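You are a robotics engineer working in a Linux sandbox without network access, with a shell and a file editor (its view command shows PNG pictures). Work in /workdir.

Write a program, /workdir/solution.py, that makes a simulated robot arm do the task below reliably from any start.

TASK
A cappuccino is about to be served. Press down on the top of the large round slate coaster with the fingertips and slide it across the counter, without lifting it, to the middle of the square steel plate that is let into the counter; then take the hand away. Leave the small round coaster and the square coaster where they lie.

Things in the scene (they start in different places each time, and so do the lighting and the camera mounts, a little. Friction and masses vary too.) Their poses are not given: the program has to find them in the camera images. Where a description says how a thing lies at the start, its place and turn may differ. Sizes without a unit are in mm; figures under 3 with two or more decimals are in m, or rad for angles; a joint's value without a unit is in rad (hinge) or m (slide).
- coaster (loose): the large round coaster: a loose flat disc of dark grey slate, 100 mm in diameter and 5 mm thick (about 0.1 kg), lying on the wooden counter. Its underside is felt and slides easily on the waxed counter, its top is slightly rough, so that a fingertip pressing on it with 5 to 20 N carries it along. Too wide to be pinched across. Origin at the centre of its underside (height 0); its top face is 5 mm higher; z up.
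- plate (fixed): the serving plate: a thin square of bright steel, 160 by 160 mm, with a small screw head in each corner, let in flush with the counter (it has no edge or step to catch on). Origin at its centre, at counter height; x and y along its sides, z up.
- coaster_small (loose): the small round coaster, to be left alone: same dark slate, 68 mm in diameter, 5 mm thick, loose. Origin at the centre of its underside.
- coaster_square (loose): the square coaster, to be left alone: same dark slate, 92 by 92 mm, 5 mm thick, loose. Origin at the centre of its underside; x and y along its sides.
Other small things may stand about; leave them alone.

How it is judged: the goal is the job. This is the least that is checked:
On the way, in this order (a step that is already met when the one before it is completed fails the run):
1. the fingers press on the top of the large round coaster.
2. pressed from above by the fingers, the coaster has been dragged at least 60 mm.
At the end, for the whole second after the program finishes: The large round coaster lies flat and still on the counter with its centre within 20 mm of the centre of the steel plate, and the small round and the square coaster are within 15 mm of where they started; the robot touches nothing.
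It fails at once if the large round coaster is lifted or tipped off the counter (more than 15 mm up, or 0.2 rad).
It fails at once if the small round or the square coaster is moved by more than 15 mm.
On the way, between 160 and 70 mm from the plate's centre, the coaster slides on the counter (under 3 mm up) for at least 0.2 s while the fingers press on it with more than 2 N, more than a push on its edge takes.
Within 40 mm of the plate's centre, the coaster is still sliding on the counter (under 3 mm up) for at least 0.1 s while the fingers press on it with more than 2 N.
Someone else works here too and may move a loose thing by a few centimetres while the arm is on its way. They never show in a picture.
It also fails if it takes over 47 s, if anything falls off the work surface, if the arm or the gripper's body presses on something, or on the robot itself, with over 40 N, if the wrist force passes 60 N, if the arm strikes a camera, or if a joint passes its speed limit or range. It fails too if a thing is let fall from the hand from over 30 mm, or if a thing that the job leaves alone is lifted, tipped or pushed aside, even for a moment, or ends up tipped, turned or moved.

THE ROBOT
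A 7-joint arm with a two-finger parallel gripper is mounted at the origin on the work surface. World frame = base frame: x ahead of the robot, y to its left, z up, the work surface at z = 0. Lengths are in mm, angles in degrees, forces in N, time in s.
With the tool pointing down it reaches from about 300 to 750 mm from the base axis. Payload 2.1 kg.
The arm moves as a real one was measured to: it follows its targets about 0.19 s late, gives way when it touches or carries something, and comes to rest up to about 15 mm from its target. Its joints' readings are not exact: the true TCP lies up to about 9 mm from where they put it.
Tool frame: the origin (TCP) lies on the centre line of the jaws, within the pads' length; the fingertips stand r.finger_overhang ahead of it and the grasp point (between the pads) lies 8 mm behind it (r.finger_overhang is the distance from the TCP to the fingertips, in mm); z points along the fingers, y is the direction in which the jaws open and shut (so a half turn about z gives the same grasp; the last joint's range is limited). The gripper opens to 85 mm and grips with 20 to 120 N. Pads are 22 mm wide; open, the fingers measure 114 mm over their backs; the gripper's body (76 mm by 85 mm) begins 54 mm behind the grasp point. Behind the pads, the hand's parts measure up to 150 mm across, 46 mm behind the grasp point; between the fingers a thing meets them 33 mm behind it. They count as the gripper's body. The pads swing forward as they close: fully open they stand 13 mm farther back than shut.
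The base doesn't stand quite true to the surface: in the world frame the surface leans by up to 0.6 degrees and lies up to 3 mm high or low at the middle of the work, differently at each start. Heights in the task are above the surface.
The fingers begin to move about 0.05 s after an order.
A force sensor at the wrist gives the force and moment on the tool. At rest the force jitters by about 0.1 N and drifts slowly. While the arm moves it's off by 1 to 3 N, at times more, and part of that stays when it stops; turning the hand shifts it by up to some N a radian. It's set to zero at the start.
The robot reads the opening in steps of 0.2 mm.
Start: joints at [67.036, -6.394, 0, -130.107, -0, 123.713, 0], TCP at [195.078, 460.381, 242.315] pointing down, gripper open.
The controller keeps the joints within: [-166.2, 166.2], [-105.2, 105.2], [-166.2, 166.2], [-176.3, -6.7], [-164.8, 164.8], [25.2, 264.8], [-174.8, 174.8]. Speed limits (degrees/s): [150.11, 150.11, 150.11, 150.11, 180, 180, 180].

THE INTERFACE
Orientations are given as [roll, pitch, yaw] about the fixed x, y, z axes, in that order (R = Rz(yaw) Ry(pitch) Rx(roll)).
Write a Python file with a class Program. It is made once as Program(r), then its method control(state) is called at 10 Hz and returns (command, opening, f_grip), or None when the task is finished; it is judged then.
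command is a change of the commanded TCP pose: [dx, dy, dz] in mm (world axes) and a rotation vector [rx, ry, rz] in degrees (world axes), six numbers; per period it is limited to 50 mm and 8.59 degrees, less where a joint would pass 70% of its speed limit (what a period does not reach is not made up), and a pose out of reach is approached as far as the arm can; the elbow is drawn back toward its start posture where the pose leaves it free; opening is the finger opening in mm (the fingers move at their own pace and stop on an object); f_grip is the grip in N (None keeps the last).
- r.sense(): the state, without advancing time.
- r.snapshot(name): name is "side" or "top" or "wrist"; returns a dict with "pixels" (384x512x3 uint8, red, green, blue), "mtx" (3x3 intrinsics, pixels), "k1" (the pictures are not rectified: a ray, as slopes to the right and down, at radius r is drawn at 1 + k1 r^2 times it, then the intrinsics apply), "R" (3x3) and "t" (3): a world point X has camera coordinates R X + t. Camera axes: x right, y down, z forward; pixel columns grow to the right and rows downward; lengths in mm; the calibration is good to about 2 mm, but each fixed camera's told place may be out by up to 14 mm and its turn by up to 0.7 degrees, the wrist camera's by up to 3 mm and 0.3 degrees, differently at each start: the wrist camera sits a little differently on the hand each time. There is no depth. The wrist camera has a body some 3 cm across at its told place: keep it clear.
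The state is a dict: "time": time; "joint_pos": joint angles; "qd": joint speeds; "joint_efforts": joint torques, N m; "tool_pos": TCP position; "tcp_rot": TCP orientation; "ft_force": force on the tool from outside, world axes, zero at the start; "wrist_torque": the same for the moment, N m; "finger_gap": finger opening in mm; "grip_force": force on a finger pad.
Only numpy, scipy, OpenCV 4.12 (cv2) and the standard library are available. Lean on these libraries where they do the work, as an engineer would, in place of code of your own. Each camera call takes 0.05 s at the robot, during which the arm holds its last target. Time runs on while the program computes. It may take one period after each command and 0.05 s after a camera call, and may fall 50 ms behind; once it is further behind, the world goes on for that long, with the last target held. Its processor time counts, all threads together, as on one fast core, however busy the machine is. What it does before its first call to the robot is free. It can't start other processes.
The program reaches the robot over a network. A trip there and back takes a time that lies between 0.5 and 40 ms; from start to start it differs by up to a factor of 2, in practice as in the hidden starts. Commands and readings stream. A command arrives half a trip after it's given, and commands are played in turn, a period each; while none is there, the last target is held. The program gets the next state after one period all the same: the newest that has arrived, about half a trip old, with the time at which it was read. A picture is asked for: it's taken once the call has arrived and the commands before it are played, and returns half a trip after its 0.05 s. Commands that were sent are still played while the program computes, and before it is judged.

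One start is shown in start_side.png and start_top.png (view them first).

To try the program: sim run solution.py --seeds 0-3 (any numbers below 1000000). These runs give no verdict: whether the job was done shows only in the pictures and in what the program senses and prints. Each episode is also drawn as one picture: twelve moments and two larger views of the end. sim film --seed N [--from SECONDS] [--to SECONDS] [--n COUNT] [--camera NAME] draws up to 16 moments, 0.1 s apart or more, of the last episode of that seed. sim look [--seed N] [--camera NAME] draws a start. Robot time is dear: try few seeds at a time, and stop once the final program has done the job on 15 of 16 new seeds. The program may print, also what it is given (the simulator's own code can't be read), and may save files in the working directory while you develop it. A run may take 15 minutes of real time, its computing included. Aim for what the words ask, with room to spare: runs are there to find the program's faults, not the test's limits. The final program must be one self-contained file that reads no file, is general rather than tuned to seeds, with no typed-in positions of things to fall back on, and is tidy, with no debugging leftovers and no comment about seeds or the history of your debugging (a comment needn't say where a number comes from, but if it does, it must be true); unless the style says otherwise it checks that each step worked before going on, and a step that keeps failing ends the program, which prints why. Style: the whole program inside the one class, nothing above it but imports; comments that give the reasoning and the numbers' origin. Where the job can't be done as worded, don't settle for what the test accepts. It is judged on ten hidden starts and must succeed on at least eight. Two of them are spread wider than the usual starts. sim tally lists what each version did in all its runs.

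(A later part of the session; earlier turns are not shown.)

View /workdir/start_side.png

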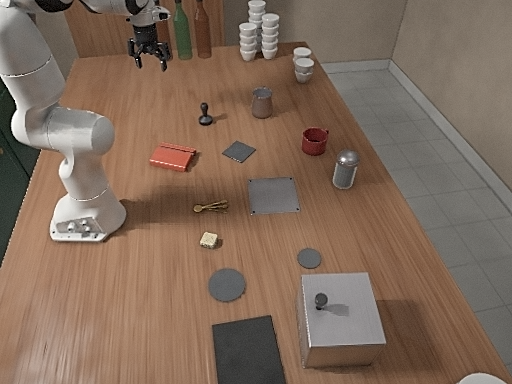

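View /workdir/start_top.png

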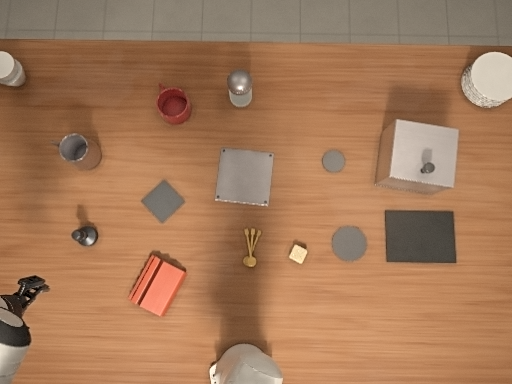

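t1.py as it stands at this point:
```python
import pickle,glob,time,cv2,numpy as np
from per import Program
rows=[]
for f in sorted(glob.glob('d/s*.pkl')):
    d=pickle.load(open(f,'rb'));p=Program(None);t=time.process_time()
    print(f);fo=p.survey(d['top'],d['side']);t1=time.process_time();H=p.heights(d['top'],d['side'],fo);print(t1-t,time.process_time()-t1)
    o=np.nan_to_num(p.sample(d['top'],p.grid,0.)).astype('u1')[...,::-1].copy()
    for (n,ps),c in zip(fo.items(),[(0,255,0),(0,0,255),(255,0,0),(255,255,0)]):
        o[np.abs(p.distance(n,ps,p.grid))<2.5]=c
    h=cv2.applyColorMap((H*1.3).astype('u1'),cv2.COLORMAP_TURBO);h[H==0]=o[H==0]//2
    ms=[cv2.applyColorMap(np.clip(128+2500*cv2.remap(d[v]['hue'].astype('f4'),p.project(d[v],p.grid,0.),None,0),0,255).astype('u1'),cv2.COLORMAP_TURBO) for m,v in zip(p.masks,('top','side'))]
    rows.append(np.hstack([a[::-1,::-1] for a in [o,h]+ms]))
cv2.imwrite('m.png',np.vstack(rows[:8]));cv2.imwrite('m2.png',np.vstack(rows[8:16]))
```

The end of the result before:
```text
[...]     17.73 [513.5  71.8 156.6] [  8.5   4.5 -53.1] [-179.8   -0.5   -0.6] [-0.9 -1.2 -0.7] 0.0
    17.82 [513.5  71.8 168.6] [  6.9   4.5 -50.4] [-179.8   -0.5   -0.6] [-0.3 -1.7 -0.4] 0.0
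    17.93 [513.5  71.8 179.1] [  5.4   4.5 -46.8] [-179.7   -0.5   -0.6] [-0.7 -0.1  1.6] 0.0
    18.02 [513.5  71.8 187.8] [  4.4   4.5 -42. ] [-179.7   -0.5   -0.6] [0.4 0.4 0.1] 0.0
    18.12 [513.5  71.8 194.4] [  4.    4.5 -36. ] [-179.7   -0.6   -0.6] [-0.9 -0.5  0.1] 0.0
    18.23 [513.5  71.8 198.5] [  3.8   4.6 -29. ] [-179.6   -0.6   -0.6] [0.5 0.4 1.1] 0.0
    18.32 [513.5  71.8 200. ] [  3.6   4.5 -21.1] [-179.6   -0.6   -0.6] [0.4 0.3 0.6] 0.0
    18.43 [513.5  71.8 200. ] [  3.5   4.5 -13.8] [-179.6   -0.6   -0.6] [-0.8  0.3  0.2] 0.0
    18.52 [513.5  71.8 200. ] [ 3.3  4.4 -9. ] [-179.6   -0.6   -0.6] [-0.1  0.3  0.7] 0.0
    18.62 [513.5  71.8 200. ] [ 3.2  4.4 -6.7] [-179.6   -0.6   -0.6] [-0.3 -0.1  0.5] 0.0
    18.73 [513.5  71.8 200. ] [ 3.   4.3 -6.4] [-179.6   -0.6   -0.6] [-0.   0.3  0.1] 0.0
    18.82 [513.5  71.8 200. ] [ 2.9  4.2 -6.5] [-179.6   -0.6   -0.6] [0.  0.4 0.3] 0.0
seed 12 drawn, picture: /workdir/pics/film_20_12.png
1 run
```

```bash
cd /workdir; python3 -c "
import pickle,cv2,numpy as np
from scipy.spatial.transform import Rotation as Ro
D=[pickle.load(open(f'w/p{i}.pkl','rb')) for i in range(6)]
for d in D:
    c=d['wrist'];R=Ro.from_euler('xyz',d['st']['tcp_rot'],degrees=True).as_matrix();print(R.T@(-c['R'].T@c['t']-d['st']['tool_pos']))
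rows=[np.hstack([d[k]['pixels'][...,::-1] for d in D[i:i+3]]) for i in (0,3) for k in('wrist','side')]
cv2.imwrite('m.png',np.vstack(rows))"
```

View /workdir/m.png

```text
[ -68.82871411    6.08032102 -131.73531489]
[ -68.75356571    6.33189653 -131.75478186]
[ -68.80317595    6.35713518 -131.68320352]
[ -68.80420812    6.36443683 -131.68049252]
[ -68.80194608    6.36818124 -131.68135522]
[ -68.80673091    6.38239132 -131.67699208]
```

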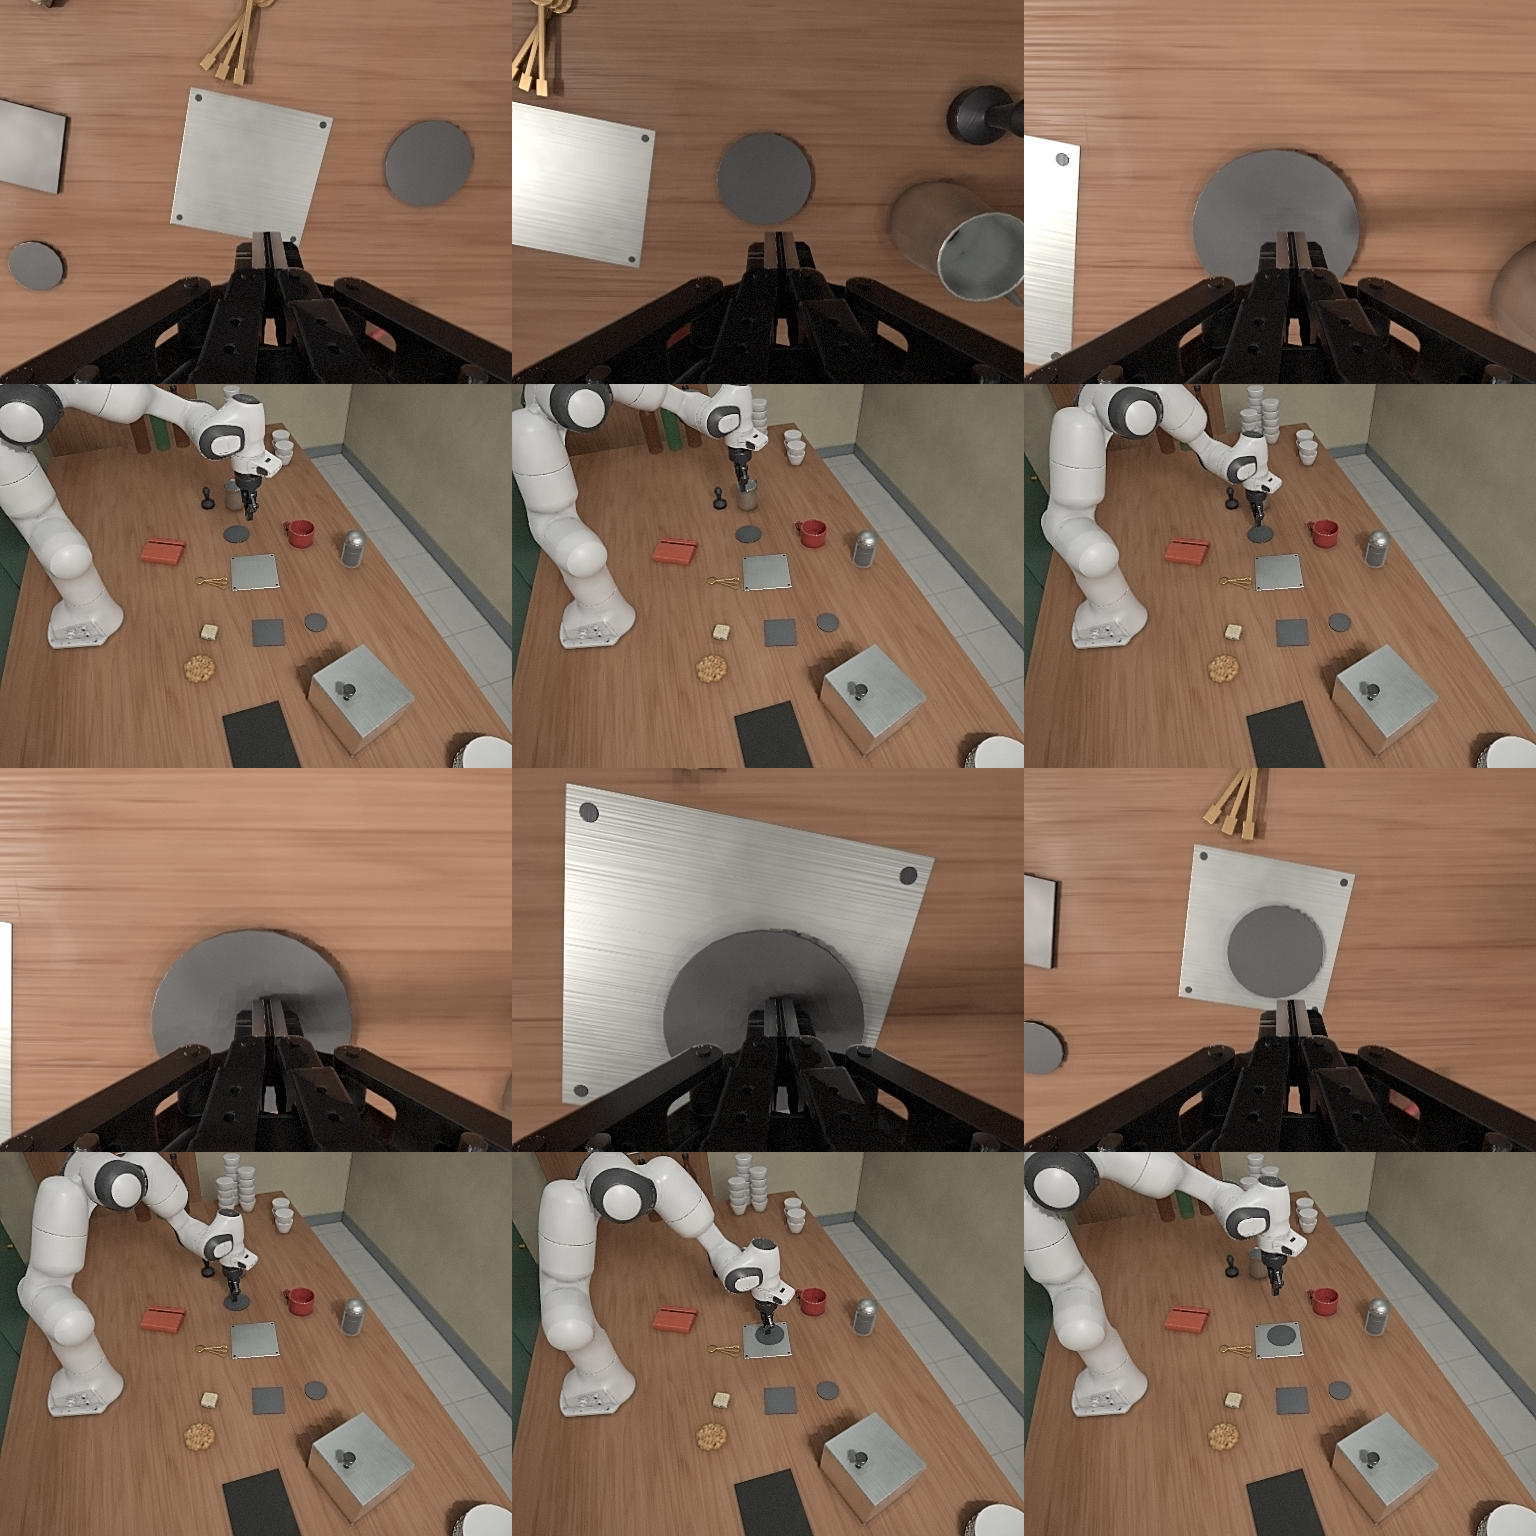

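```bash
cd /workdir; cat > solution.py <<'E'
import cv2
import numpy as np
from scipy import ndimage, sparse
from scipy.optimize import least_squares
from scipy.sparse.csgraph import dijkstra
from scipy.spatial.transform import Rotation


class Program:
    """Slides the large round coaster to the middle of the steel plate.

    The fixed cameras tell which thing is which and where the clutter stands.
    The wrist camera then measures the plate and the coaster in the arm's own
    frame, so that the errors of the joint readings largely cancel. The shut
    fingers press on the coaster's middle and drag it around whatever lies in
    the way, a leg at a time, with a look after each leg.

    The job is written as generators that yield once per control period. A step
    that keeps failing raises RuntimeError, which ends the job with its reason.
    Units: mm, N, s; the hand's yaw is in degrees. The pose of a flat thing is
    (x, y, turn in rad).
    """

    # From the task: (is it round, half its width, height of its top face).
    SHAPES = {"plate": (False, 80.0, 0.0), "coaster": (True, 50.0, 5.0),
              "square": (False, 46.0, 5.0), "small": (True, 34.0, 5.0)}
    NEIGHBOURS = ("square", "small")

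    # The map of the counter covers all that the arm reaches in front of it,
    # in cells a little larger than a pixel of the top camera (3 mm).
    CELL = 4.0
    ORIGIN = np.array([160.0, -700.0])
    CELLS = (180, 350)

    # Outline of the shut hand in the wrist picture, with a margin, in pixels
    # from the fingertips; read off a picture.
    HAND_OUTLINE = np.array([[-400, 190], [-105, 28], [-48, 28], [-48, -18], [48, -18],
                             [48, 28], [105, 28], [400, 170], [400, 400], [-400, 400]])

    PERIOD = 0.1
    TRAVEL_Z = 225.0    # TCP height: clears the clutter, and the wrist camera sees the whole plate
    HOVER = 28.0        # fingertips over the coaster at the last look; twice the arm's resting error
    PRESS = 10.0        # stays within the task's 5 to 20 N with the sensor 3 N out
    STIFFNESS = 0.7     # N/mm, measured by pressing the fingers on the coaster
    SLIDE_SPEED = 45.0  # mm/s; slow enough for the position trim to keep the hand on its path
    LEG = 130.0         # longest drag between two looks
    GOOD_FIT = 0.6      # share of an outline's visible points that must lie on an edge
    LAST_START = 42.0   # no drag begins later, so that the hand is away within the 47 s

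    def __init__(self, r):
        cv2.setNumThreads(1)
        self.r = r
        self.grid = self.ORIGIN + self.CELL * np.moveaxis(np.indices(self.CELLS), 0, -1)
        self.poses = {}            # the flat things, by name
        self.side_offsets = {}     # what to add to the side camera's reading of each neighbour
        self.heights = None        # height of the clutter in each cell of the map
        self.level = 0.0           # height of the counter as the joint readings have it
        self.state = None
        self.target = None         # where the TCP should be
        self.yaw = None
        self.sent = None           # commanded x, y, z and yaw: the sum of all commands
        self.trim = np.zeros(2)    # added to the target's x and y, against the arm's give
        self.history = []          # (time, target x, target y)
        self.force_zero = np.zeros(3)
        self.job = self.run()

    # ---------------------------------------------------------------- the job

    def control(self, state):
        self.state = state
        if self.sent is None:
            self.target, self.yaw = np.array(state["tool_pos"], float), float(state["tcp_rot"][2])
            self.sent = np.r_[self.target, self.yaw]
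        if next(self.job, "finished") == "finished":
            return None
        self.history.append((self.r.sense()["time"], *self.target[:2]))
        wanted = np.r_[self.target[:2] + self.trim, self.target[2], self.yaw]
        step, self.sent = wanted - self.sent, wanted
        # Shut fingers make one small, stiff tip. The grip is firm so that they don't splay.
        return np.r_[step[:3], 0.0, 0.0, step[3]], 0.0, 60.0

    def run(self):
        try:
            self.survey()
            yield from self.measure_plate()
            for _ in range(3):
                yield from self.put_fingers_on()
                yield from self.drag()
                yield from self.take_hand_away()
                miss = self.measure_miss()
                if miss < 10.0:  # half of what the task allows
                    print(f"Done: the coaster lies {miss:.1f} mm from the middle of the plate.")
                    return
                print(f"The coaster is still {miss:.0f} mm from the middle of the plate.")
                if self.state["time"] > self.LAST_START - 8.0:  # getting back on takes about 8 s
                    break
            raise RuntimeError("the coaster could not be brought to the middle of the plate")
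        except RuntimeError as reason:
            print(f"Stopped: {reason}.")
            yield from self.take_hand_away()

    def measure_plate(self):
        """Look at the plate from above and move the whole map into the arm's frame."""
        before = self.poses["plate"].copy()
        for yaw in (0.0, 45.0, -45.0):  # another yaw moves the camera out of a glare
            yield from self.move(np.r_[before[:2], self.TRAVEL_Z], yaw)
            view = self.wrist_view()
            pose, quality, growth = self.locate(view, "plate", before)
            if quality >= self.GOOD_FIT:
                break
        else:
            raise RuntimeError("the wrist camera does not find the plate")
        # The plate's known size gives its distance: it looks larger if the counter is nearer.
        camera = -view["R"].T @ view["t"]
        scale = self.SHAPES["plate"][1] / (self.SHAPES["plate"][1] + growth)
        self.level += camera[2] * (1 - scale)
        shift = camera[:2] + scale * (pose[:2] - camera[:2]) - before[:2]
        for name in self.poses:
            self.poses[name][:2] += shift
        for name in self.side_offsets:
            self.side_offsets[name] += shift
        self.heights = ndimage.shift(self.heights, shift / self.CELL, order=0)

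    def put_fingers_on(self):
        """Press on the coaster's middle. It may get moved meanwhile, so look at every stage."""
        for _ in range(5):
            aim = self.poses["coaster"][:2].copy()
            yield from self.move(np.r_[aim, self.TRAVEL_Z], self.choose_yaw(self.plan()))
            if not self.look() or self.strayed(aim) > 20.0:
                continue
            aim = self.poses["coaster"][:2].copy()
            top = self.level + self.SHAPES["coaster"][2] + self.r.finger_overhang
            yield from self.move(np.r_[aim, top + self.HOVER])
            if self.look() and self.strayed(aim) < 12.0:
                yield from self.move(np.r_[self.poses["coaster"][:2], self.target[2]])
                # Within 20 mm of the middle the coaster follows the fingers without swinging round.
                if (yield from self.touch(top)) and self.look() and self.strayed(self.tcp()) < 20.0:
                    return
            print("The coaster is not under the fingers; looking again from above.")
            yield from self.take_hand_away()
            if self.state["time"] > self.LAST_START - 8.0:
                break
        raise RuntimeError("the fingers could not be put on the coaster")

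    def touch(self, expected_z):
        """Creep down to contact and build up the press. False if nothing was met."""
        self.force_zero = np.array(self.state["ft_force"])
        while self.force()[2] < 3.0:
            if self.state["tool_pos"][2] < expected_z - 20.0:
                return False
            self.target[2] -= 1.5  # at 15 mm/s the knock stays below the press
            yield from self.tick()
        for _ in range(25):
            yield from self.tick(press=True)
            if abs(self.force()[2] - self.PRESS) < 1.5:
                return True
        return False

    def drag(self):
        """Drag leg by leg until the coaster is centred. Returns early if the fingers lose it."""
        unseen = 0
        for _ in range(9):
            if self.strayed(self.poses["plate"][:2]) < 3.0 or self.state["time"] > self.LAST_START:
                return
            offset = self.poses["coaster"][:2] - self.tcp()
            if np.linalg.norm(offset) > 30.0:
                print("The fingers have slipped on the coaster.")
                return
            path = self.plan()
            self.check_way(path)
            yield from self.slide(path - offset)
            self.poses["coaster"][:2] = self.tcp() + offset
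            unseen = 0 if self.look() else unseen + 1
            if unseen == 2:
                print("The coaster is not to be seen under the fingers.")
                return

    def take_hand_away(self):
        """Unload first, then rise straight up."""
        if self.state["tool_pos"][2] > self.TRAVEL_Z - 30.0:
            return
        # The pressed arm is bent like a spring. Its sideways pull is let off along with
        # the press, or it would flick the coaster away as the friction under it fades.
        here = np.array(self.state["tool_pos"])
        if self.target[2] < here[2]:
            start, trim = self.target.copy(), self.trim.copy()
            for share in np.linspace(0, 1, 7)[1:]:
                self.target = start + share * (here + [0, 0, 3.0] - start)
                self.trim = trim * (1 - share)
                yield
        yield from self.move(np.r_[here[:2], self.TRAVEL_Z], guarded=False)

    def measure_miss(self):
        """Distance from the coaster to the plate's middle, both taken from one picture."""
        for view in (self.wrist_view(), self.r.snapshot("side")):
            plate, plate_quality, _ = self.locate(view, "plate", self.poses["plate"])
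            shift = plate - self.poses["plate"]
            coaster, quality, _ = self.locate(view, "coaster", self.poses["coaster"] + shift)
            if min(plate_quality, quality) >= self.GOOD_FIT:
                self.poses["coaster"] = coaster - shift
                return self.strayed(self.poses["plate"][:2])
        raise RuntimeError("the hand is away, but no camera can confirm where the coaster lies")

    def strayed(self, xy):
        return float(np.linalg.norm(self.poses["coaster"][:2] - xy))

    # ---------------------------------------------------------------- motion

    def tcp(self):
        return np.array(self.state["tool_pos"][:2])

    def force(self):
        return np.array(self.state["ft_force"]) - self.force_zero

    def tick(self, press=False, guarded=True):
        """One control period, with feedback on the place and, if asked, on the press."""
        if guarded and np.linalg.norm(self.force()) > 28.0:  # well short of the task's 40 N
            raise RuntimeError("the hand has run into something")
        if self.history:
            # The arm was measured to stand where its targets of 0.2 to 0.4 s ago were. What
            # is left is its give, which is integrated away; at speed the lag would swamp it.
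            past = np.array(self.history[-12:])
            rows = np.searchsorted(past[:, 0], self.state["time"] - np.array([0.17, 0.27, 0.37])) - 1
            due = past[np.maximum(rows, 0), 1:]
            if np.linalg.norm(due[0] - due[2]) < 15.0:
                error = np.clip(due.mean(0) - self.tcp(), -8.0, 8.0)
                self.trim = np.clip(self.trim + 0.2 * error, -35.0, 35.0)
        if press:
            # A fifth of the error per period is what the arm's lag allows without ringing.
            self.target[2] += np.clip(0.2 * (self.force()[2] - self.PRESS) / self.STIFFNESS, -1.5, 1.5)
        yield

    def settle(self, press=False, guarded=True):
        """Wait out the arm's lag, then at most a second more for it to arrive."""
        for count in range(14):
            yield from self.tick(press, guarded)
            arrived = np.linalg.norm(self.tcp() - self.target[:2]) < (1.5 if press else 3.0)
            if count >= 3 and arrived and np.abs(self.state["qd"]).max() < 2.0:
                return

    def move(self, goal, yaw=None, guarded=True):
        """A straight move through the air, eased at both ends."""
        start, start_yaw = self.target.copy(), self.yaw
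        turn = 0.0 if yaw is None else yaw - start_yaw
        # The easing peaks at 1.5 times these mean speeds, which keeps within the command limits.
        duration = max(np.linalg.norm(goal - start) / 220.0, abs(turn) / 50.0)
        duration = max(duration, np.sqrt(np.linalg.norm(goal - start)) / 12.0, self.PERIOD)
        for s in np.linspace(0, 1, int(np.ceil(duration / self.PERIOD)) + 1)[1:]:
            share = s * s * (3 - 2 * s)
            self.target, self.yaw = start + share * (goal - start), start_yaw + share * turn
            yield from self.tick(guarded=guarded)
        yield from self.settle(guarded=guarded)

    def slide(self, path):
        """Follow the first leg of a path with the fingers pressed down."""
        along = np.r_[0, np.cumsum(np.linalg.norm(np.diff(path, axis=0), axis=1))]
        length = along[-1] / np.ceil(along[-1] / self.LEG)
        self.trim += self.target[:2] - path[0]  # restart from where the hand is, without a jerk
        self.history.clear()
        done, speed, slack = 0.0, 0.0, 0
        while done < length:
            # Speed up and slow down at 80 mm/s^2, so that the trim can follow the friction.
            speed = min(speed + 8.0, self.SLIDE_SPEED, np.sqrt(2 * 80.0 * (length - done)))
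            done = min(done + speed * self.PERIOD, length)
            self.target[:2] = [np.interp(done, along, path[:, axis]) for axis in (0, 1)]
            yield from self.tick(press=True)
            slack = slack + 1 if self.force()[2] < 4.0 else 0
            if slack > 5 or self.state["time"] > self.LAST_START + 1.0:
                break
        yield from self.settle(press=True)

    # ---------------------------------------------------------------- planning

    def cells(self, xy):
        return np.moveaxis((xy - self.ORIGIN) / self.CELL, -1, 0)

    def room(self, occupied, xy):
        """Distance from the points xy to the nearest occupied cell."""
        free = cv2.distanceTransform((~occupied).astype(np.uint8), cv2.DIST_L2, cv2.DIST_MASK_PRECISE)
        return self.CELL * ndimage.map_coordinates(free, self.cells(xy), order=1, mode="nearest")

    def gaps(self, xy):
        """With the coaster at xy, the gap from its rim to the other coasters and to the clutter."""
        radius = self.SHAPES["coaster"][1]
        neighbours = np.min([self.distance(n, self.poses[n], xy) for n in self.NEIGHBOURS], 0)
        return neighbours - radius, self.room(self.heights > 0, xy) - radius

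    def plan(self):
        """The coaster's way to the plate: short, but 35 mm clear of everything where it can be."""
        start, goal = self.poses["coaster"][:2], self.poses["plate"][:2]
        if np.linalg.norm(goal - start) < 40.0:
            return np.linspace(start, goal, 10)
        low = np.maximum(self.cells(np.minimum(start, goal) - 220.0), 0).astype(int)
        high = self.cells(np.maximum(start, goal) + 220.0).astype(int)
        area = self.grid[low[0]:high[0], low[1]:high[1]]
        neighbours, clutter = self.gaps(area)
        gap = np.minimum(neighbours, clutter - 6.0)  # the clutter's outline is the less certain
        reach = np.linalg.norm(area, axis=-1)
        out_of_reach = np.maximum(np.maximum(320.0 - reach, reach - 740.0), 0)
        cost = 1 + (np.maximum(35.0 - gap, 0) / 10) ** 2 + 10 * np.maximum(5.0 - gap, 0) + out_of_reach

        index = np.arange(cost.size).reshape(cost.shape)
        inner = index[2:-2, 2:-2].ravel()
        steps = np.array([(0, 1), (1, 0), (1, 1), (1, -1), (1, 2), (2, 1), (1, -2), (2, -1)])
        ends = inner + (steps @ [cost.shape[1], 1])[:, None]
        weights = np.linalg.norm(steps, axis=1)[:, None] * (cost.ravel()[inner] + cost.ravel()[ends])
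        graph = sparse.csr_matrix((weights.ravel(), (np.tile(inner, len(steps)), ends.ravel())),
                                  shape=(cost.size, cost.size))
        points = area.reshape(-1, 2)
        first, last = (np.linalg.norm(points - p, axis=1).argmin() for p in (start, goal))
        _, onward = dijkstra(graph, directed=False, indices=last, return_predecessors=True)
        nodes = [first]
        while onward[nodes[-1]] >= 0:
            nodes.append(onward[nodes[-1]])
        # Smooth out the grid's steps; mirroring about the ends keeps them in place.
        path = np.pad(np.vstack([start, points[nodes[1:-1]], goal]), ((6, 6), (0, 0)),
                      mode="reflect", reflect_type="odd")
        return ndimage.gaussian_filter1d(path, 1.5, axis=0)[6:-6]

    def check_way(self, path):
        """Refuse a path that would push something. The clutter map is only good to about 12 mm."""
        for gap, doubt in zip(self.gaps(path), (2.0, 12.0)):
            if gap.min() < min(gap[0], 0.0) - doubt:
                raise RuntimeError("there is no free way for the coaster to the plate")

    def choose_yaw(self, path):
        """The yaw that keeps the hand and its camera farthest from tall things along the path."""
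        yaws = np.arange(-105.0, 106.0, 15.0)  # well within the last joint's range
        x_axes = np.c_[np.cos(np.radians(yaws)), np.sin(np.radians(yaws))][:, None]
        y_axes = x_axes[..., ::-1] * [-1, 1]
        # The knuckles reach 75 mm to each side, from about 50 mm up. Slender things come out
        # too low in the map, so low clutter counts as well, with 25 mm of credit.
        knuckles = np.stack([path + side * 55.0 * y_axes for side in (-1, 1)])
        room = np.minimum(self.room(self.heights > 45.0, knuckles),
                          self.room(self.heights > 0.0, knuckles) + 25.0).min(0) - 20.0
        # The camera's body hangs 69 mm along the tool's -x, about 125 mm above the fingertips.
        room = np.minimum(room, self.room(self.heights > 80.0, path - 69.0 * x_axes) - 20.0)
        # Beyond 40 mm more room is worth nothing, and the least turning wins.
        return float(yaws[np.argmax(np.minimum(room.min(1), 40.0) - 0.03 * np.abs(yaws - self.yaw))])

    # ---------------------------------------------------------------- looking

    def survey(self):
        """Find the four flat things and map the clutter, from the two fixed cameras."""
        for _ in range(3):
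            top, side = self.r.snapshot("top"), self.r.snapshot("side")
            missing = self.identify(top, side)
            if missing is None:
                break
        else:
            raise RuntimeError(f"the top camera does not find the {missing}")
        self.heights = self.map_clutter(top, side)
        self.side_shift = side["shift"]
        for name in self.NEIGHBOURS:
            pose, quality, _ = self.locate(side, name, self.poses[name])
            if quality >= self.GOOD_FIT and np.linalg.norm(pose[:2] - self.poses[name][:2]) < 20.0:
                self.side_offsets[name] = self.poses[name][:2] - pose[:2] - side["shift"]

    def identify(self, top, side):
        """Fill self.poses; return the name of a thing that was not found, if there is one.

        Lids and the mouths of vessels look much like coasters from above, but only
        a flat thing shows at the same place of the counter in both cameras.
        """
        self.poses = {}
        from_top = self.warmth(self.sample(top, self.grid, 2.5))
        for name, (is_round, half, _) in self.SHAPES.items():
            if name in ("plate", "coaster"):  # before and after the side camera is aligned
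                from_side = self.warmth(self.sample(side, self.grid, 2.5))
            turns = [0.0] if is_round else np.radians(np.arange(0, 90, 7.5))
            score, turn = self.match(name, from_top, turns)
            second, _ = self.match(name, from_side, turns)
            # As told, the cameras may disagree by some 40 mm; once aligned, by some 12 mm.
            # The side camera's vote is capped, since things may be half hidden from it.
            score += np.minimum(ndimage.maximum_filter(second, 21 if name == "plate" else 7), 0.5)
            for other, pose in self.poses.items():
                score[self.distance(other, pose, self.grid) < 0] = -1
            candidates = []
            for _ in range(3):
                cell = np.unravel_index(score.argmax(), score.shape)
                pose, quality, _ = self.fit(top, name, np.r_[self.grid[cell], turn[cell]])
                face = self.face(top, name, pose).mean(-1)
                mottle = np.nan_to_num(face.std() / face.mean(), nan=1.0)  # the real faces are plain
                candidates.append((score[cell] + quality - 2 * mottle, quality, pose))
                score[np.linalg.norm(self.grid - self.grid[cell], axis=-1) < half] = -1
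            _, quality, self.poses[name] = max(candidates, key=lambda c: c[0])
            if quality < 0.5:
                return name
            if name == "plate":
                second[np.linalg.norm(self.grid - self.poses[name][:2], axis=-1) > 60.0] = -1
                side["shift"] = self.grid.reshape(-1, 2)[second.argmax()] - self.poses[name][:2]
                side["t"] = side["t"] + side["R"][:, :2] @ side["shift"]
        return None

    def not_wood(self, view):
        """Mask of the pixels that show neither the counter nor one of the four flat things."""
        slate = np.nanmedian(self.face(view, "coaster", self.poses["coaster"]), 0)
        balance = slate.mean() / slate  # slate is grey, so its colour is the light's
        rgb = cv2.GaussianBlur(view["pixels"].astype(np.float32), (0, 0), 0.8) * balance
        wood = np.nanmedian(self.sample(view, self.grid[::4, ::4], 0.0), (0, 1)) * balance
        red, green, blue = np.moveaxis(rgb, -1, 0)
        # Shadow lowers the wood's red minus blue, glare lowers its warmth; only grey lacks both.
        grey = (red - blue < 0.4 * (wood[0] - wood[2])) & (self.warmth(rgb) < 0.55 * self.warmth(wood))
        # Neither of them changes the hue, which gives away the yellow and the red things.
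        hue = (green - blue - (red - blue) * (wood[1] - wood[2]) / (wood[0] - wood[2])) / (red + blue + 30)
        mask = (grey | (np.abs(hue) > 0.025)).astype(np.uint8)
        for name, pose in self.poses.items():
            rim = self.grid[np.abs(self.distance(name, pose, self.grid) - 6.0) < self.CELL / 2]
            cv2.fillConvexPoly(mask, cv2.convexHull(self.project(view, rim, 2.5).round().astype(np.int32)), 0)
        return cv2.medianBlur(mask, 3)

    def map_clutter(self, top, side):
        """Put each blob of the top picture at the height where the side picture agrees best."""
        above, beside = self.not_wood(top), self.not_wood(side)
        count, labels = cv2.connectedComponents(cv2.dilate(above, np.ones((3, 3), np.uint8)))
        labels = (labels * above).astype(np.uint16)
        nearly = cv2.dilate(beside, np.ones((11, 11), np.uint8))
        levels = np.arange(5.0, 170.0, 10.0)
        layers, agreement = [], []
        for z in levels:
            layer = cv2.remap(labels, self.project(top, self.grid, z), None, cv2.INTER_NEAREST)
            pixels = self.project(side, self.grid, z)
            shared = cv2.remap(beside, pixels, None, cv2.INTER_NEAREST)
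            agreement.append(np.bincount(layer.ravel(), shared.ravel(), count)
                             / (np.bincount(layer.ravel(), minlength=count) + 1))
            # A patch of glare shows in one camera only, and drops out here.
            layers.append(layer * cv2.remap(nearly, pixels, None, cv2.INTER_NEAREST, borderValue=1))
        best = np.argmax(agreement, 0)
        heights = np.zeros(self.CELLS)
        for k, layer in enumerate(layers):
            heights[(layer > 0) & (best[layer] == k)] = levels[k]
        return heights

    def wrist_view(self):
        """A wrist picture with the hand blanked out and heights counted from the counter."""
        view = self.r.snapshot("wrist")
        state = self.r.sense()
        pointing = Rotation.from_euler("xyz", state["tcp_rot"], degrees=True).apply([0, 0, 1])
        tip = np.array(state["tool_pos"]) + self.r.finger_overhang * pointing
        hand = np.zeros(view["pixels"].shape[:2], np.uint8)
        cv2.fillPoly(hand, [(self.project(view, tip[:2], tip[2]) + self.HAND_OUTLINE).astype(np.int32)], 1)
        view["colour"] = np.where(hand[..., None], np.nan, view["pixels"]).astype(np.float32)
        view["t"] = view["t"] + view["R"][:, 2] * self.level
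        return view

    def look(self):
        """Update the flat things that can be seen now. True if the large coaster is among them."""
        if self.force()[2] > self.PRESS / 2:  # the fingers are on the coaster, which fixes the level
            self.level = self.state["tool_pos"][2] - self.r.finger_overhang - self.SHAPES["coaster"][2]
        view, side = self.wrist_view(), None
        if np.linalg.norm(self.tcp() - self.poses["plate"][:2]) < 40.0:
            pose, quality, _ = self.fit(view, "plate", self.poses["plate"])
            if quality >= self.GOOD_FIT:
                self.poses["plate"] = pose
        for name in self.NEIGHBOURS:
            pose, quality, _ = self.locate(view, name, self.poses[name])
            if quality < 0.8 and name in self.side_offsets:
                # Out of the wrist camera's sight. The side camera is too coarse to
                # improve on what is known, but it shows if the thing has been moved.
                side = side or self.r.snapshot("side")
                offset = np.r_[self.side_offsets[name], 0.0]
                pose, quality, _ = self.locate(side, name, self.poses[name] - offset)
                pose = pose + offset
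                if np.linalg.norm(pose[:2] - self.poses[name][:2]) < 15.0:
                    continue
            if quality >= 0.8:  # stricter: the known place is better than a doubtful sighting
                self.poses[name] = pose
        pose, quality, _ = self.locate(view, "coaster", self.poses["coaster"])
        if quality >= self.GOOD_FIT:
            self.poses["coaster"] = pose
        return quality >= self.GOOD_FIT

    # ---------------------------------------------------------------- shapes in pictures

    @staticmethod
    def project(view, xy, z):
        """The pixels at which the points (xy, z) are drawn."""
        point = xy @ view["R"][:, :2].T + z * view["R"][:, 2] + view["t"]
        ray = point[..., :2] / np.maximum(point[..., 2:], 1.0)
        # The cap keeps rays far outside the picture from being bent back into it.
        ray *= 1 + view["k1"] * np.minimum((ray ** 2).sum(-1, keepdims=True), 2.0)
        return (ray @ view["mtx"][:2, :2].T + view["mtx"][:2, 2]).astype(np.float32)

    def sample(self, view, xy, z):
        """The colours at a 2-D array of points; NaN where the camera can't see."""
        if "colour" not in view:
            view["colour"] = view["pixels"].astype(np.float32)
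        return cv2.remap(view["colour"], self.project(view, xy, z), None, cv2.INTER_LINEAR,
                         borderValue=(np.nan,) * 3)

    @staticmethod
    def warmth(rgb):
        """High on wood, lit or shaded; near zero on slate and steel."""
        return (rgb[..., 0] - rgb[..., 2]) / (rgb[..., 0] + rgb[..., 2] + 10)

    def distance(self, name, pose, xy):
        """Signed distance from the points xy to a thing's outline; negative inside."""
        is_round, half, _ = self.SHAPES[name]
        if is_round:
            return np.linalg.norm(xy - pose[:2], axis=-1) - half
        c, s = np.cos(pose[2]), np.sin(pose[2])
        beyond = np.abs((xy - pose[:2]) @ np.array([[c, -s], [s, c]])) - half
        return np.linalg.norm(np.maximum(beyond, 0), axis=-1) + np.minimum(beyond.max(-1), 0)

    def outline(self, name, pose):
        """64 points on a thing's outline, and the outward normals there."""
        is_round, half, _ = self.SHAPES[name]
        if is_round:
            angle, along = np.linspace(0, 2 * np.pi, 64, endpoint=False), np.zeros(64)
        else:
            angle = pose[2] + np.repeat(np.arange(4) * np.pi / 2, 16)
            along = np.tile(np.linspace(-0.85, 0.85, 16) * half, 4)
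        normals = np.c_[np.cos(angle), np.sin(angle)]
        return pose[:2] + half * normals + along[:, None] * normals[:, ::-1] * [-1, 1], normals

    def face(self, view, name, pose):
        """Colours from the inside of a thing's top face."""
        spokes = self.outline(name, pose)[0] - pose[:2]
        points = pose[:2] + np.multiply.outer([0.25, 0.5, 0.75], spokes)
        return self.sample(view, points, self.SHAPES[name][2]).reshape(-1, 3)

    def match(self, name, warmth, turns):
        """For each cell, how well a grey shape with wood around it fits there, and at which turn."""
        is_round, half, _ = self.SHAPES[name]
        n = int((half * (1.0 if is_round else np.sqrt(2)) + 12.0) / self.CELL)
        patch = self.CELL * (np.moveaxis(np.indices((2 * n + 1, 2 * n + 1)), 0, -1) - n)
        # Scaled so that wood is 1; what can't be seen is put halfway and votes neither way.
        warmth = np.nan_to_num(warmth / max(np.nanpercentile(warmth, 65), 0.1), nan=0.55)
        scores = []
        for turn in turns:
            d = self.distance(name, np.array([0.0, 0.0, turn]), patch)
            ring, rim, face = (d > 0) & (d < 10), (d < 0) & (d > -10), d < 0
            kernel = ring / ring.sum() - 0.5 * (rim / rim.sum() + face / face.sum())
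            scores.append(cv2.filter2D(warmth, -1, kernel.astype(np.float32)))
        return np.max(scores, 0), np.asarray(turns)[np.argmax(scores, 0)]

    def fit(self, view, name, pose):
        """Pull a thing's outline onto the edges within 10 mm of it.

        Returns the pose, the share of the visible outline that lies on an edge, and
        how much wider than its true half width the thing looks. Colour alone is tried
        first, as it ignores shadows and streaks of glare; slate on steel needs brightness.
        """
        best = self.fit_edges(view, name, pose, brightness=0.0)
        if best[1] < 0.9:
            best = max(best, self.fit_edges(view, name, pose, brightness=0.5), key=lambda f: f[1])
        return best

    def fit_edges(self, view, name, guess, brightness):
        _, half, z = self.SHAPES[name]
        pose = np.array(guess, float)
        for reach in (10.0, 6.0):
            points, normals = self.outline(name, pose)
            steps = np.arange(-reach - 3.0, reach + 3.1, 0.5)  # 3 mm more for the filter's width
            rgb = self.sample(view, points[:, None] + steps[:, None] * normals[:, None], z)
            seen = np.isfinite(rgb).all((1, 2))
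            # Too short an arc, or a single side, leaves the centre undetermined.
            if np.linalg.eigvalsh(normals[seen].T @ normals[seen])[0] < 6.0:
                return pose, 0.0, 0.0
            slope = ndimage.gaussian_filter1d(rgb[seen], 2.0, axis=1, order=1)[:, 6:-6]
            strength = np.hypot(np.maximum(slope[..., 0] - slope[..., 2], 0), brightness * slope.mean(-1))
            edges = points[seen] + steps[6:-6][strength.argmax(1), None] * normals[seen]

            def residuals(p):  # the faint pulls settle what the edges leave free
                return np.r_[self.distance(name, p, edges) - p[3], 0.5 * p[3], 0.01 * (p[:3] - guess)]

            solution = least_squares(residuals, np.r_[pose, 0.0], loss="cauchy", f_scale=1.5,
                                     x_scale=[1, 1, 1 / half, 1], max_nfev=10).x
            pose, growth = solution[:3], solution[3]
        # The uncertain height of the counter changes a size by up to about 6%.
        error = self.distance(name, pose, edges) - np.clip(growth, -0.06 * half, 0.06 * half)
        sharp = strength.max(1) > 0.3  # noise in a plain area stays below this
        return pose, float(np.mean((np.abs(error) < 2.0) & sharp)), growth

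    def locate(self, view, name, guess):
        """Like fit, but if the thing is not at the guess it is sought up to 70 mm around."""
        best = self.fit(view, name, guess)
        if best[1] >= 0.85:
            return best
        is_round, half, z = self.SHAPES[name]
        n = int((1.5 * half + 80.0) / self.CELL)
        around = self.CELL * (np.moveaxis(np.indices((2 * n + 1, 2 * n + 1)), 0, -1) - n)
        warmth = self.warmth(self.sample(view, guess[:2] + around, z))
        if np.isfinite(warmth).mean() < 0.15:
            return best
        score, turn = self.match(name, warmth, [0.0] if is_round else guess[2] + np.radians(np.arange(-45, 45, 15)))
        score[np.linalg.norm(around, axis=-1) > 70.0] = -np.inf
        for other in self.SHAPES:  # one coaster can't lie where another one does
            if "plate" not in (name, other) and other != name:
                score[self.distance(other, self.poses[other], guess[:2] + around) < 0] = -np.inf
        cell = np.unravel_index(score.argmax(), score.shape)
        found = self.fit(view, name, np.r_[guess[:2] + around[cell], turn[cell]])
        return max(best, found, key=lambda f: f[1])
E
sed -i '/self.side_shift = /d' solution.py
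cat > t1.py <<'E'
import pickle,glob,time,cv2,numpy as np,sys
from solution import Program
rows=[]
class R:
    def __init__(s,d):s.d=d
    def snapshot(s,n):return dict(s.d[n])
for f in sorted(glob.glob(sys.argv[1] if len(sys.argv)>1 else 'd/s*.pkl')):
    d=pickle.load(open(f,'rb'));p=Program(R(d));t=time.process_time();p.yaw=0
    p.survey();t1=time.process_time();path=p.plan();y=p.choose_yaw(path);t2=time.process_time()
    g=p.gaps(path)
    print(f,round(t1-t,2),round(t2-t1,2),[round(p.fit(d['top'],n,ps)[1],2) for n,ps in p.poses.items()],'gaps',g[0].min().round(),g[1].min().round(),'yaw',y,{k:v.round() for k,v in p.side_offsets.items()})
    H=p.heights
    o=np.nan_to_num(p.sample(d['top'],p.grid,0.)).astype('u1')[...,::-1].copy()
    o[H>0]=cv2.applyColorMap((H*1.4+20).astype('u1'),cv2.COLORMAP_TURBO)[H>0]
    for (n,ps),c in zip(p.poses.items(),[(0,255,0),(0,0,255),(255,0,0),(255,255,0)]):
        o[np.abs(p.distance(n,ps,p.grid))<2.5]=c
    px=lambda a:p.cells(np.array(a)).T[:,::-1].round().astype('i4')
    cv2.polylines(o,[px(path)],False,(255,255,255))
    ax=np.array([np.cos(np.radians(y)),np.sin(np.radians(y))]);ay=ax[::-1]*[-1,1];c=path[0]
    cv2.polylines(o,[px([c+75*ay,c-75*ay]),px([c,c-85*ax])],False,(0,255,255))
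    rows.append(o[::-1,::-1])
while len(rows)%4: rows.append(rows[0]*0)
cv2.imwrite('m.png',cv2.resize(np.vstack([np.hstack(rows[i:i+4]) for i in range(0,len(rows),4)]),None,fx=1.4,fy=1.4))
E
python3 t1.py
```

View /workdir/m.png

```text
d/s000.pkl 0.53 0.02 [1.0, 0.98, 0.97, 0.92] gaps 75.0 107.0 yaw 0.0 {'square': array([  2., -10.]), 'small': array([ 0., -8.])}
d/s001.pkl 0.5 0.02 [0.97, 0.95, 0.97, 0.98] gaps 29.0 82.0 yaw 0.0 {'square': array([-4., 10.]), 'small': array([-2., -5.])}
d/s002.pkl 0.47 0.02 [1.0, 1.0, 0.98, 1.0] gaps 202.0 54.0 yaw 0.0 {'square': array([-10.,  31.]), 'small': array([-9., 34.])}
d/s003.pkl 0.49 0.02 [0.98, 1.0, 1.0, 1.0] gaps 66.0 46.0 yaw 0.0 {'square': array([16.,  2.]), 'small': array([19.,  2.])}
d/s004.pkl 0.52 0.02 [1.0, 1.0, 1.0, 1.0] gaps 34.0 93.0 yaw 0.0 {'square': array([-2., -4.]), 'small': array([  6., -11.])}
d/s005.pkl 0.5 0.02 [0.98, 0.97, 1.0, 0.98] gaps 127.0 -5.0 yaw 90.0 {'square': array([-5.,  7.]), 'small': array([-5.,  7.])}
d/s006.pkl 0.5 0.01 [0.95, 1.0, 0.98, 0.98] gaps 53.0 123.0 yaw 0.0 {'square': array([-15., -17.]), 'small': array([-10., -14.])}
d/s007.pkl 0.51 0.01 [0.92, 1.0, 1.0, 0.98] gaps 67.0 112.0 yaw 0.0 {'square': array([  6., -13.]), 'small': array([ 6., -9.])}
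d/s008.pkl 0.49 0.02 [1.0, 1.0, 0.92, 0.98] gaps 53.0 57.0 yaw 0.0 {'square': array([ 6., 16.]), 'small': array([ 6., 10.])}
d/s009.pkl 0.45 0.01 [1.0, 1.0, 0.98, 1.0] gaps 108.0 41.0 yaw 0.0 {'square': array([24.,  0.]), 'small': array([21.,  1.])}
d/s010.pkl 0.45 0.02 [1.0, 0.94, 0.94, 0.95] gaps 96.0 43.0 yaw 0.0 {'square': array([  4., -25.]), 'small': array([ -0., -15.])}
d/s011.pkl 0.48 0.01 [0.98, 1.0, 1.0, 1.0] gaps 34.0 43.0 yaw -30.0 {'square': array([-19.,  -2.]), 'small': array([-17.,  -6.])}
d/s012.pkl 0.46 0.01 [0.98, 1.0, 1.0, 0.98] gaps 157.0 47.0 yaw 0.0 {'square': array([9., 1.]), 'small': array([ 8., -3.])}
d/s013.pkl 0.48 0.01 [0.98, 0.94, 1.0, 1.0] gaps 178.0 15.0 yaw 60.0 {'square': array([20.,  8.]), 'small': array([20.,  7.])}
d/s014.pkl 0.52 0.01 [1.0, 0.97, 0.97, 0.94] gaps 43.0 67.0 yaw 0.0 {'square': array([ 4., 30.]), 'small': array([ 3., 17.])}
d/s015.pkl 0.49 0.01 [0.98, 1.0, 1.0, 1.0] gaps 33.0 106.0 yaw 0.0 {'square': array([ 8., 10.]), 'small': array([ 5., 12.])}
d/s016.pkl 0.47 0.02 [0.97, 1.0, 1.0, 1.0] gaps 115.0 77.0 yaw 0.0 {'square': array([-15.,  -4.]), 'small': array([-15.,  -5.])}
d/s017.pkl 0.5 0.01 [1.0, 0.98, 1.0, 1.0] gaps 65.0 127.0 yaw 0.0 {'square': array([-7., 17.]), 'small': array([-4., 14.])}
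d/s018.pkl 0.53 0.02 [0.98, 1.0, 1.0, 0.98] gaps 33.0 68.0 yaw 0.0 {'square': array([ 5., -6.]), 'small': array([  4., -21.])}
```

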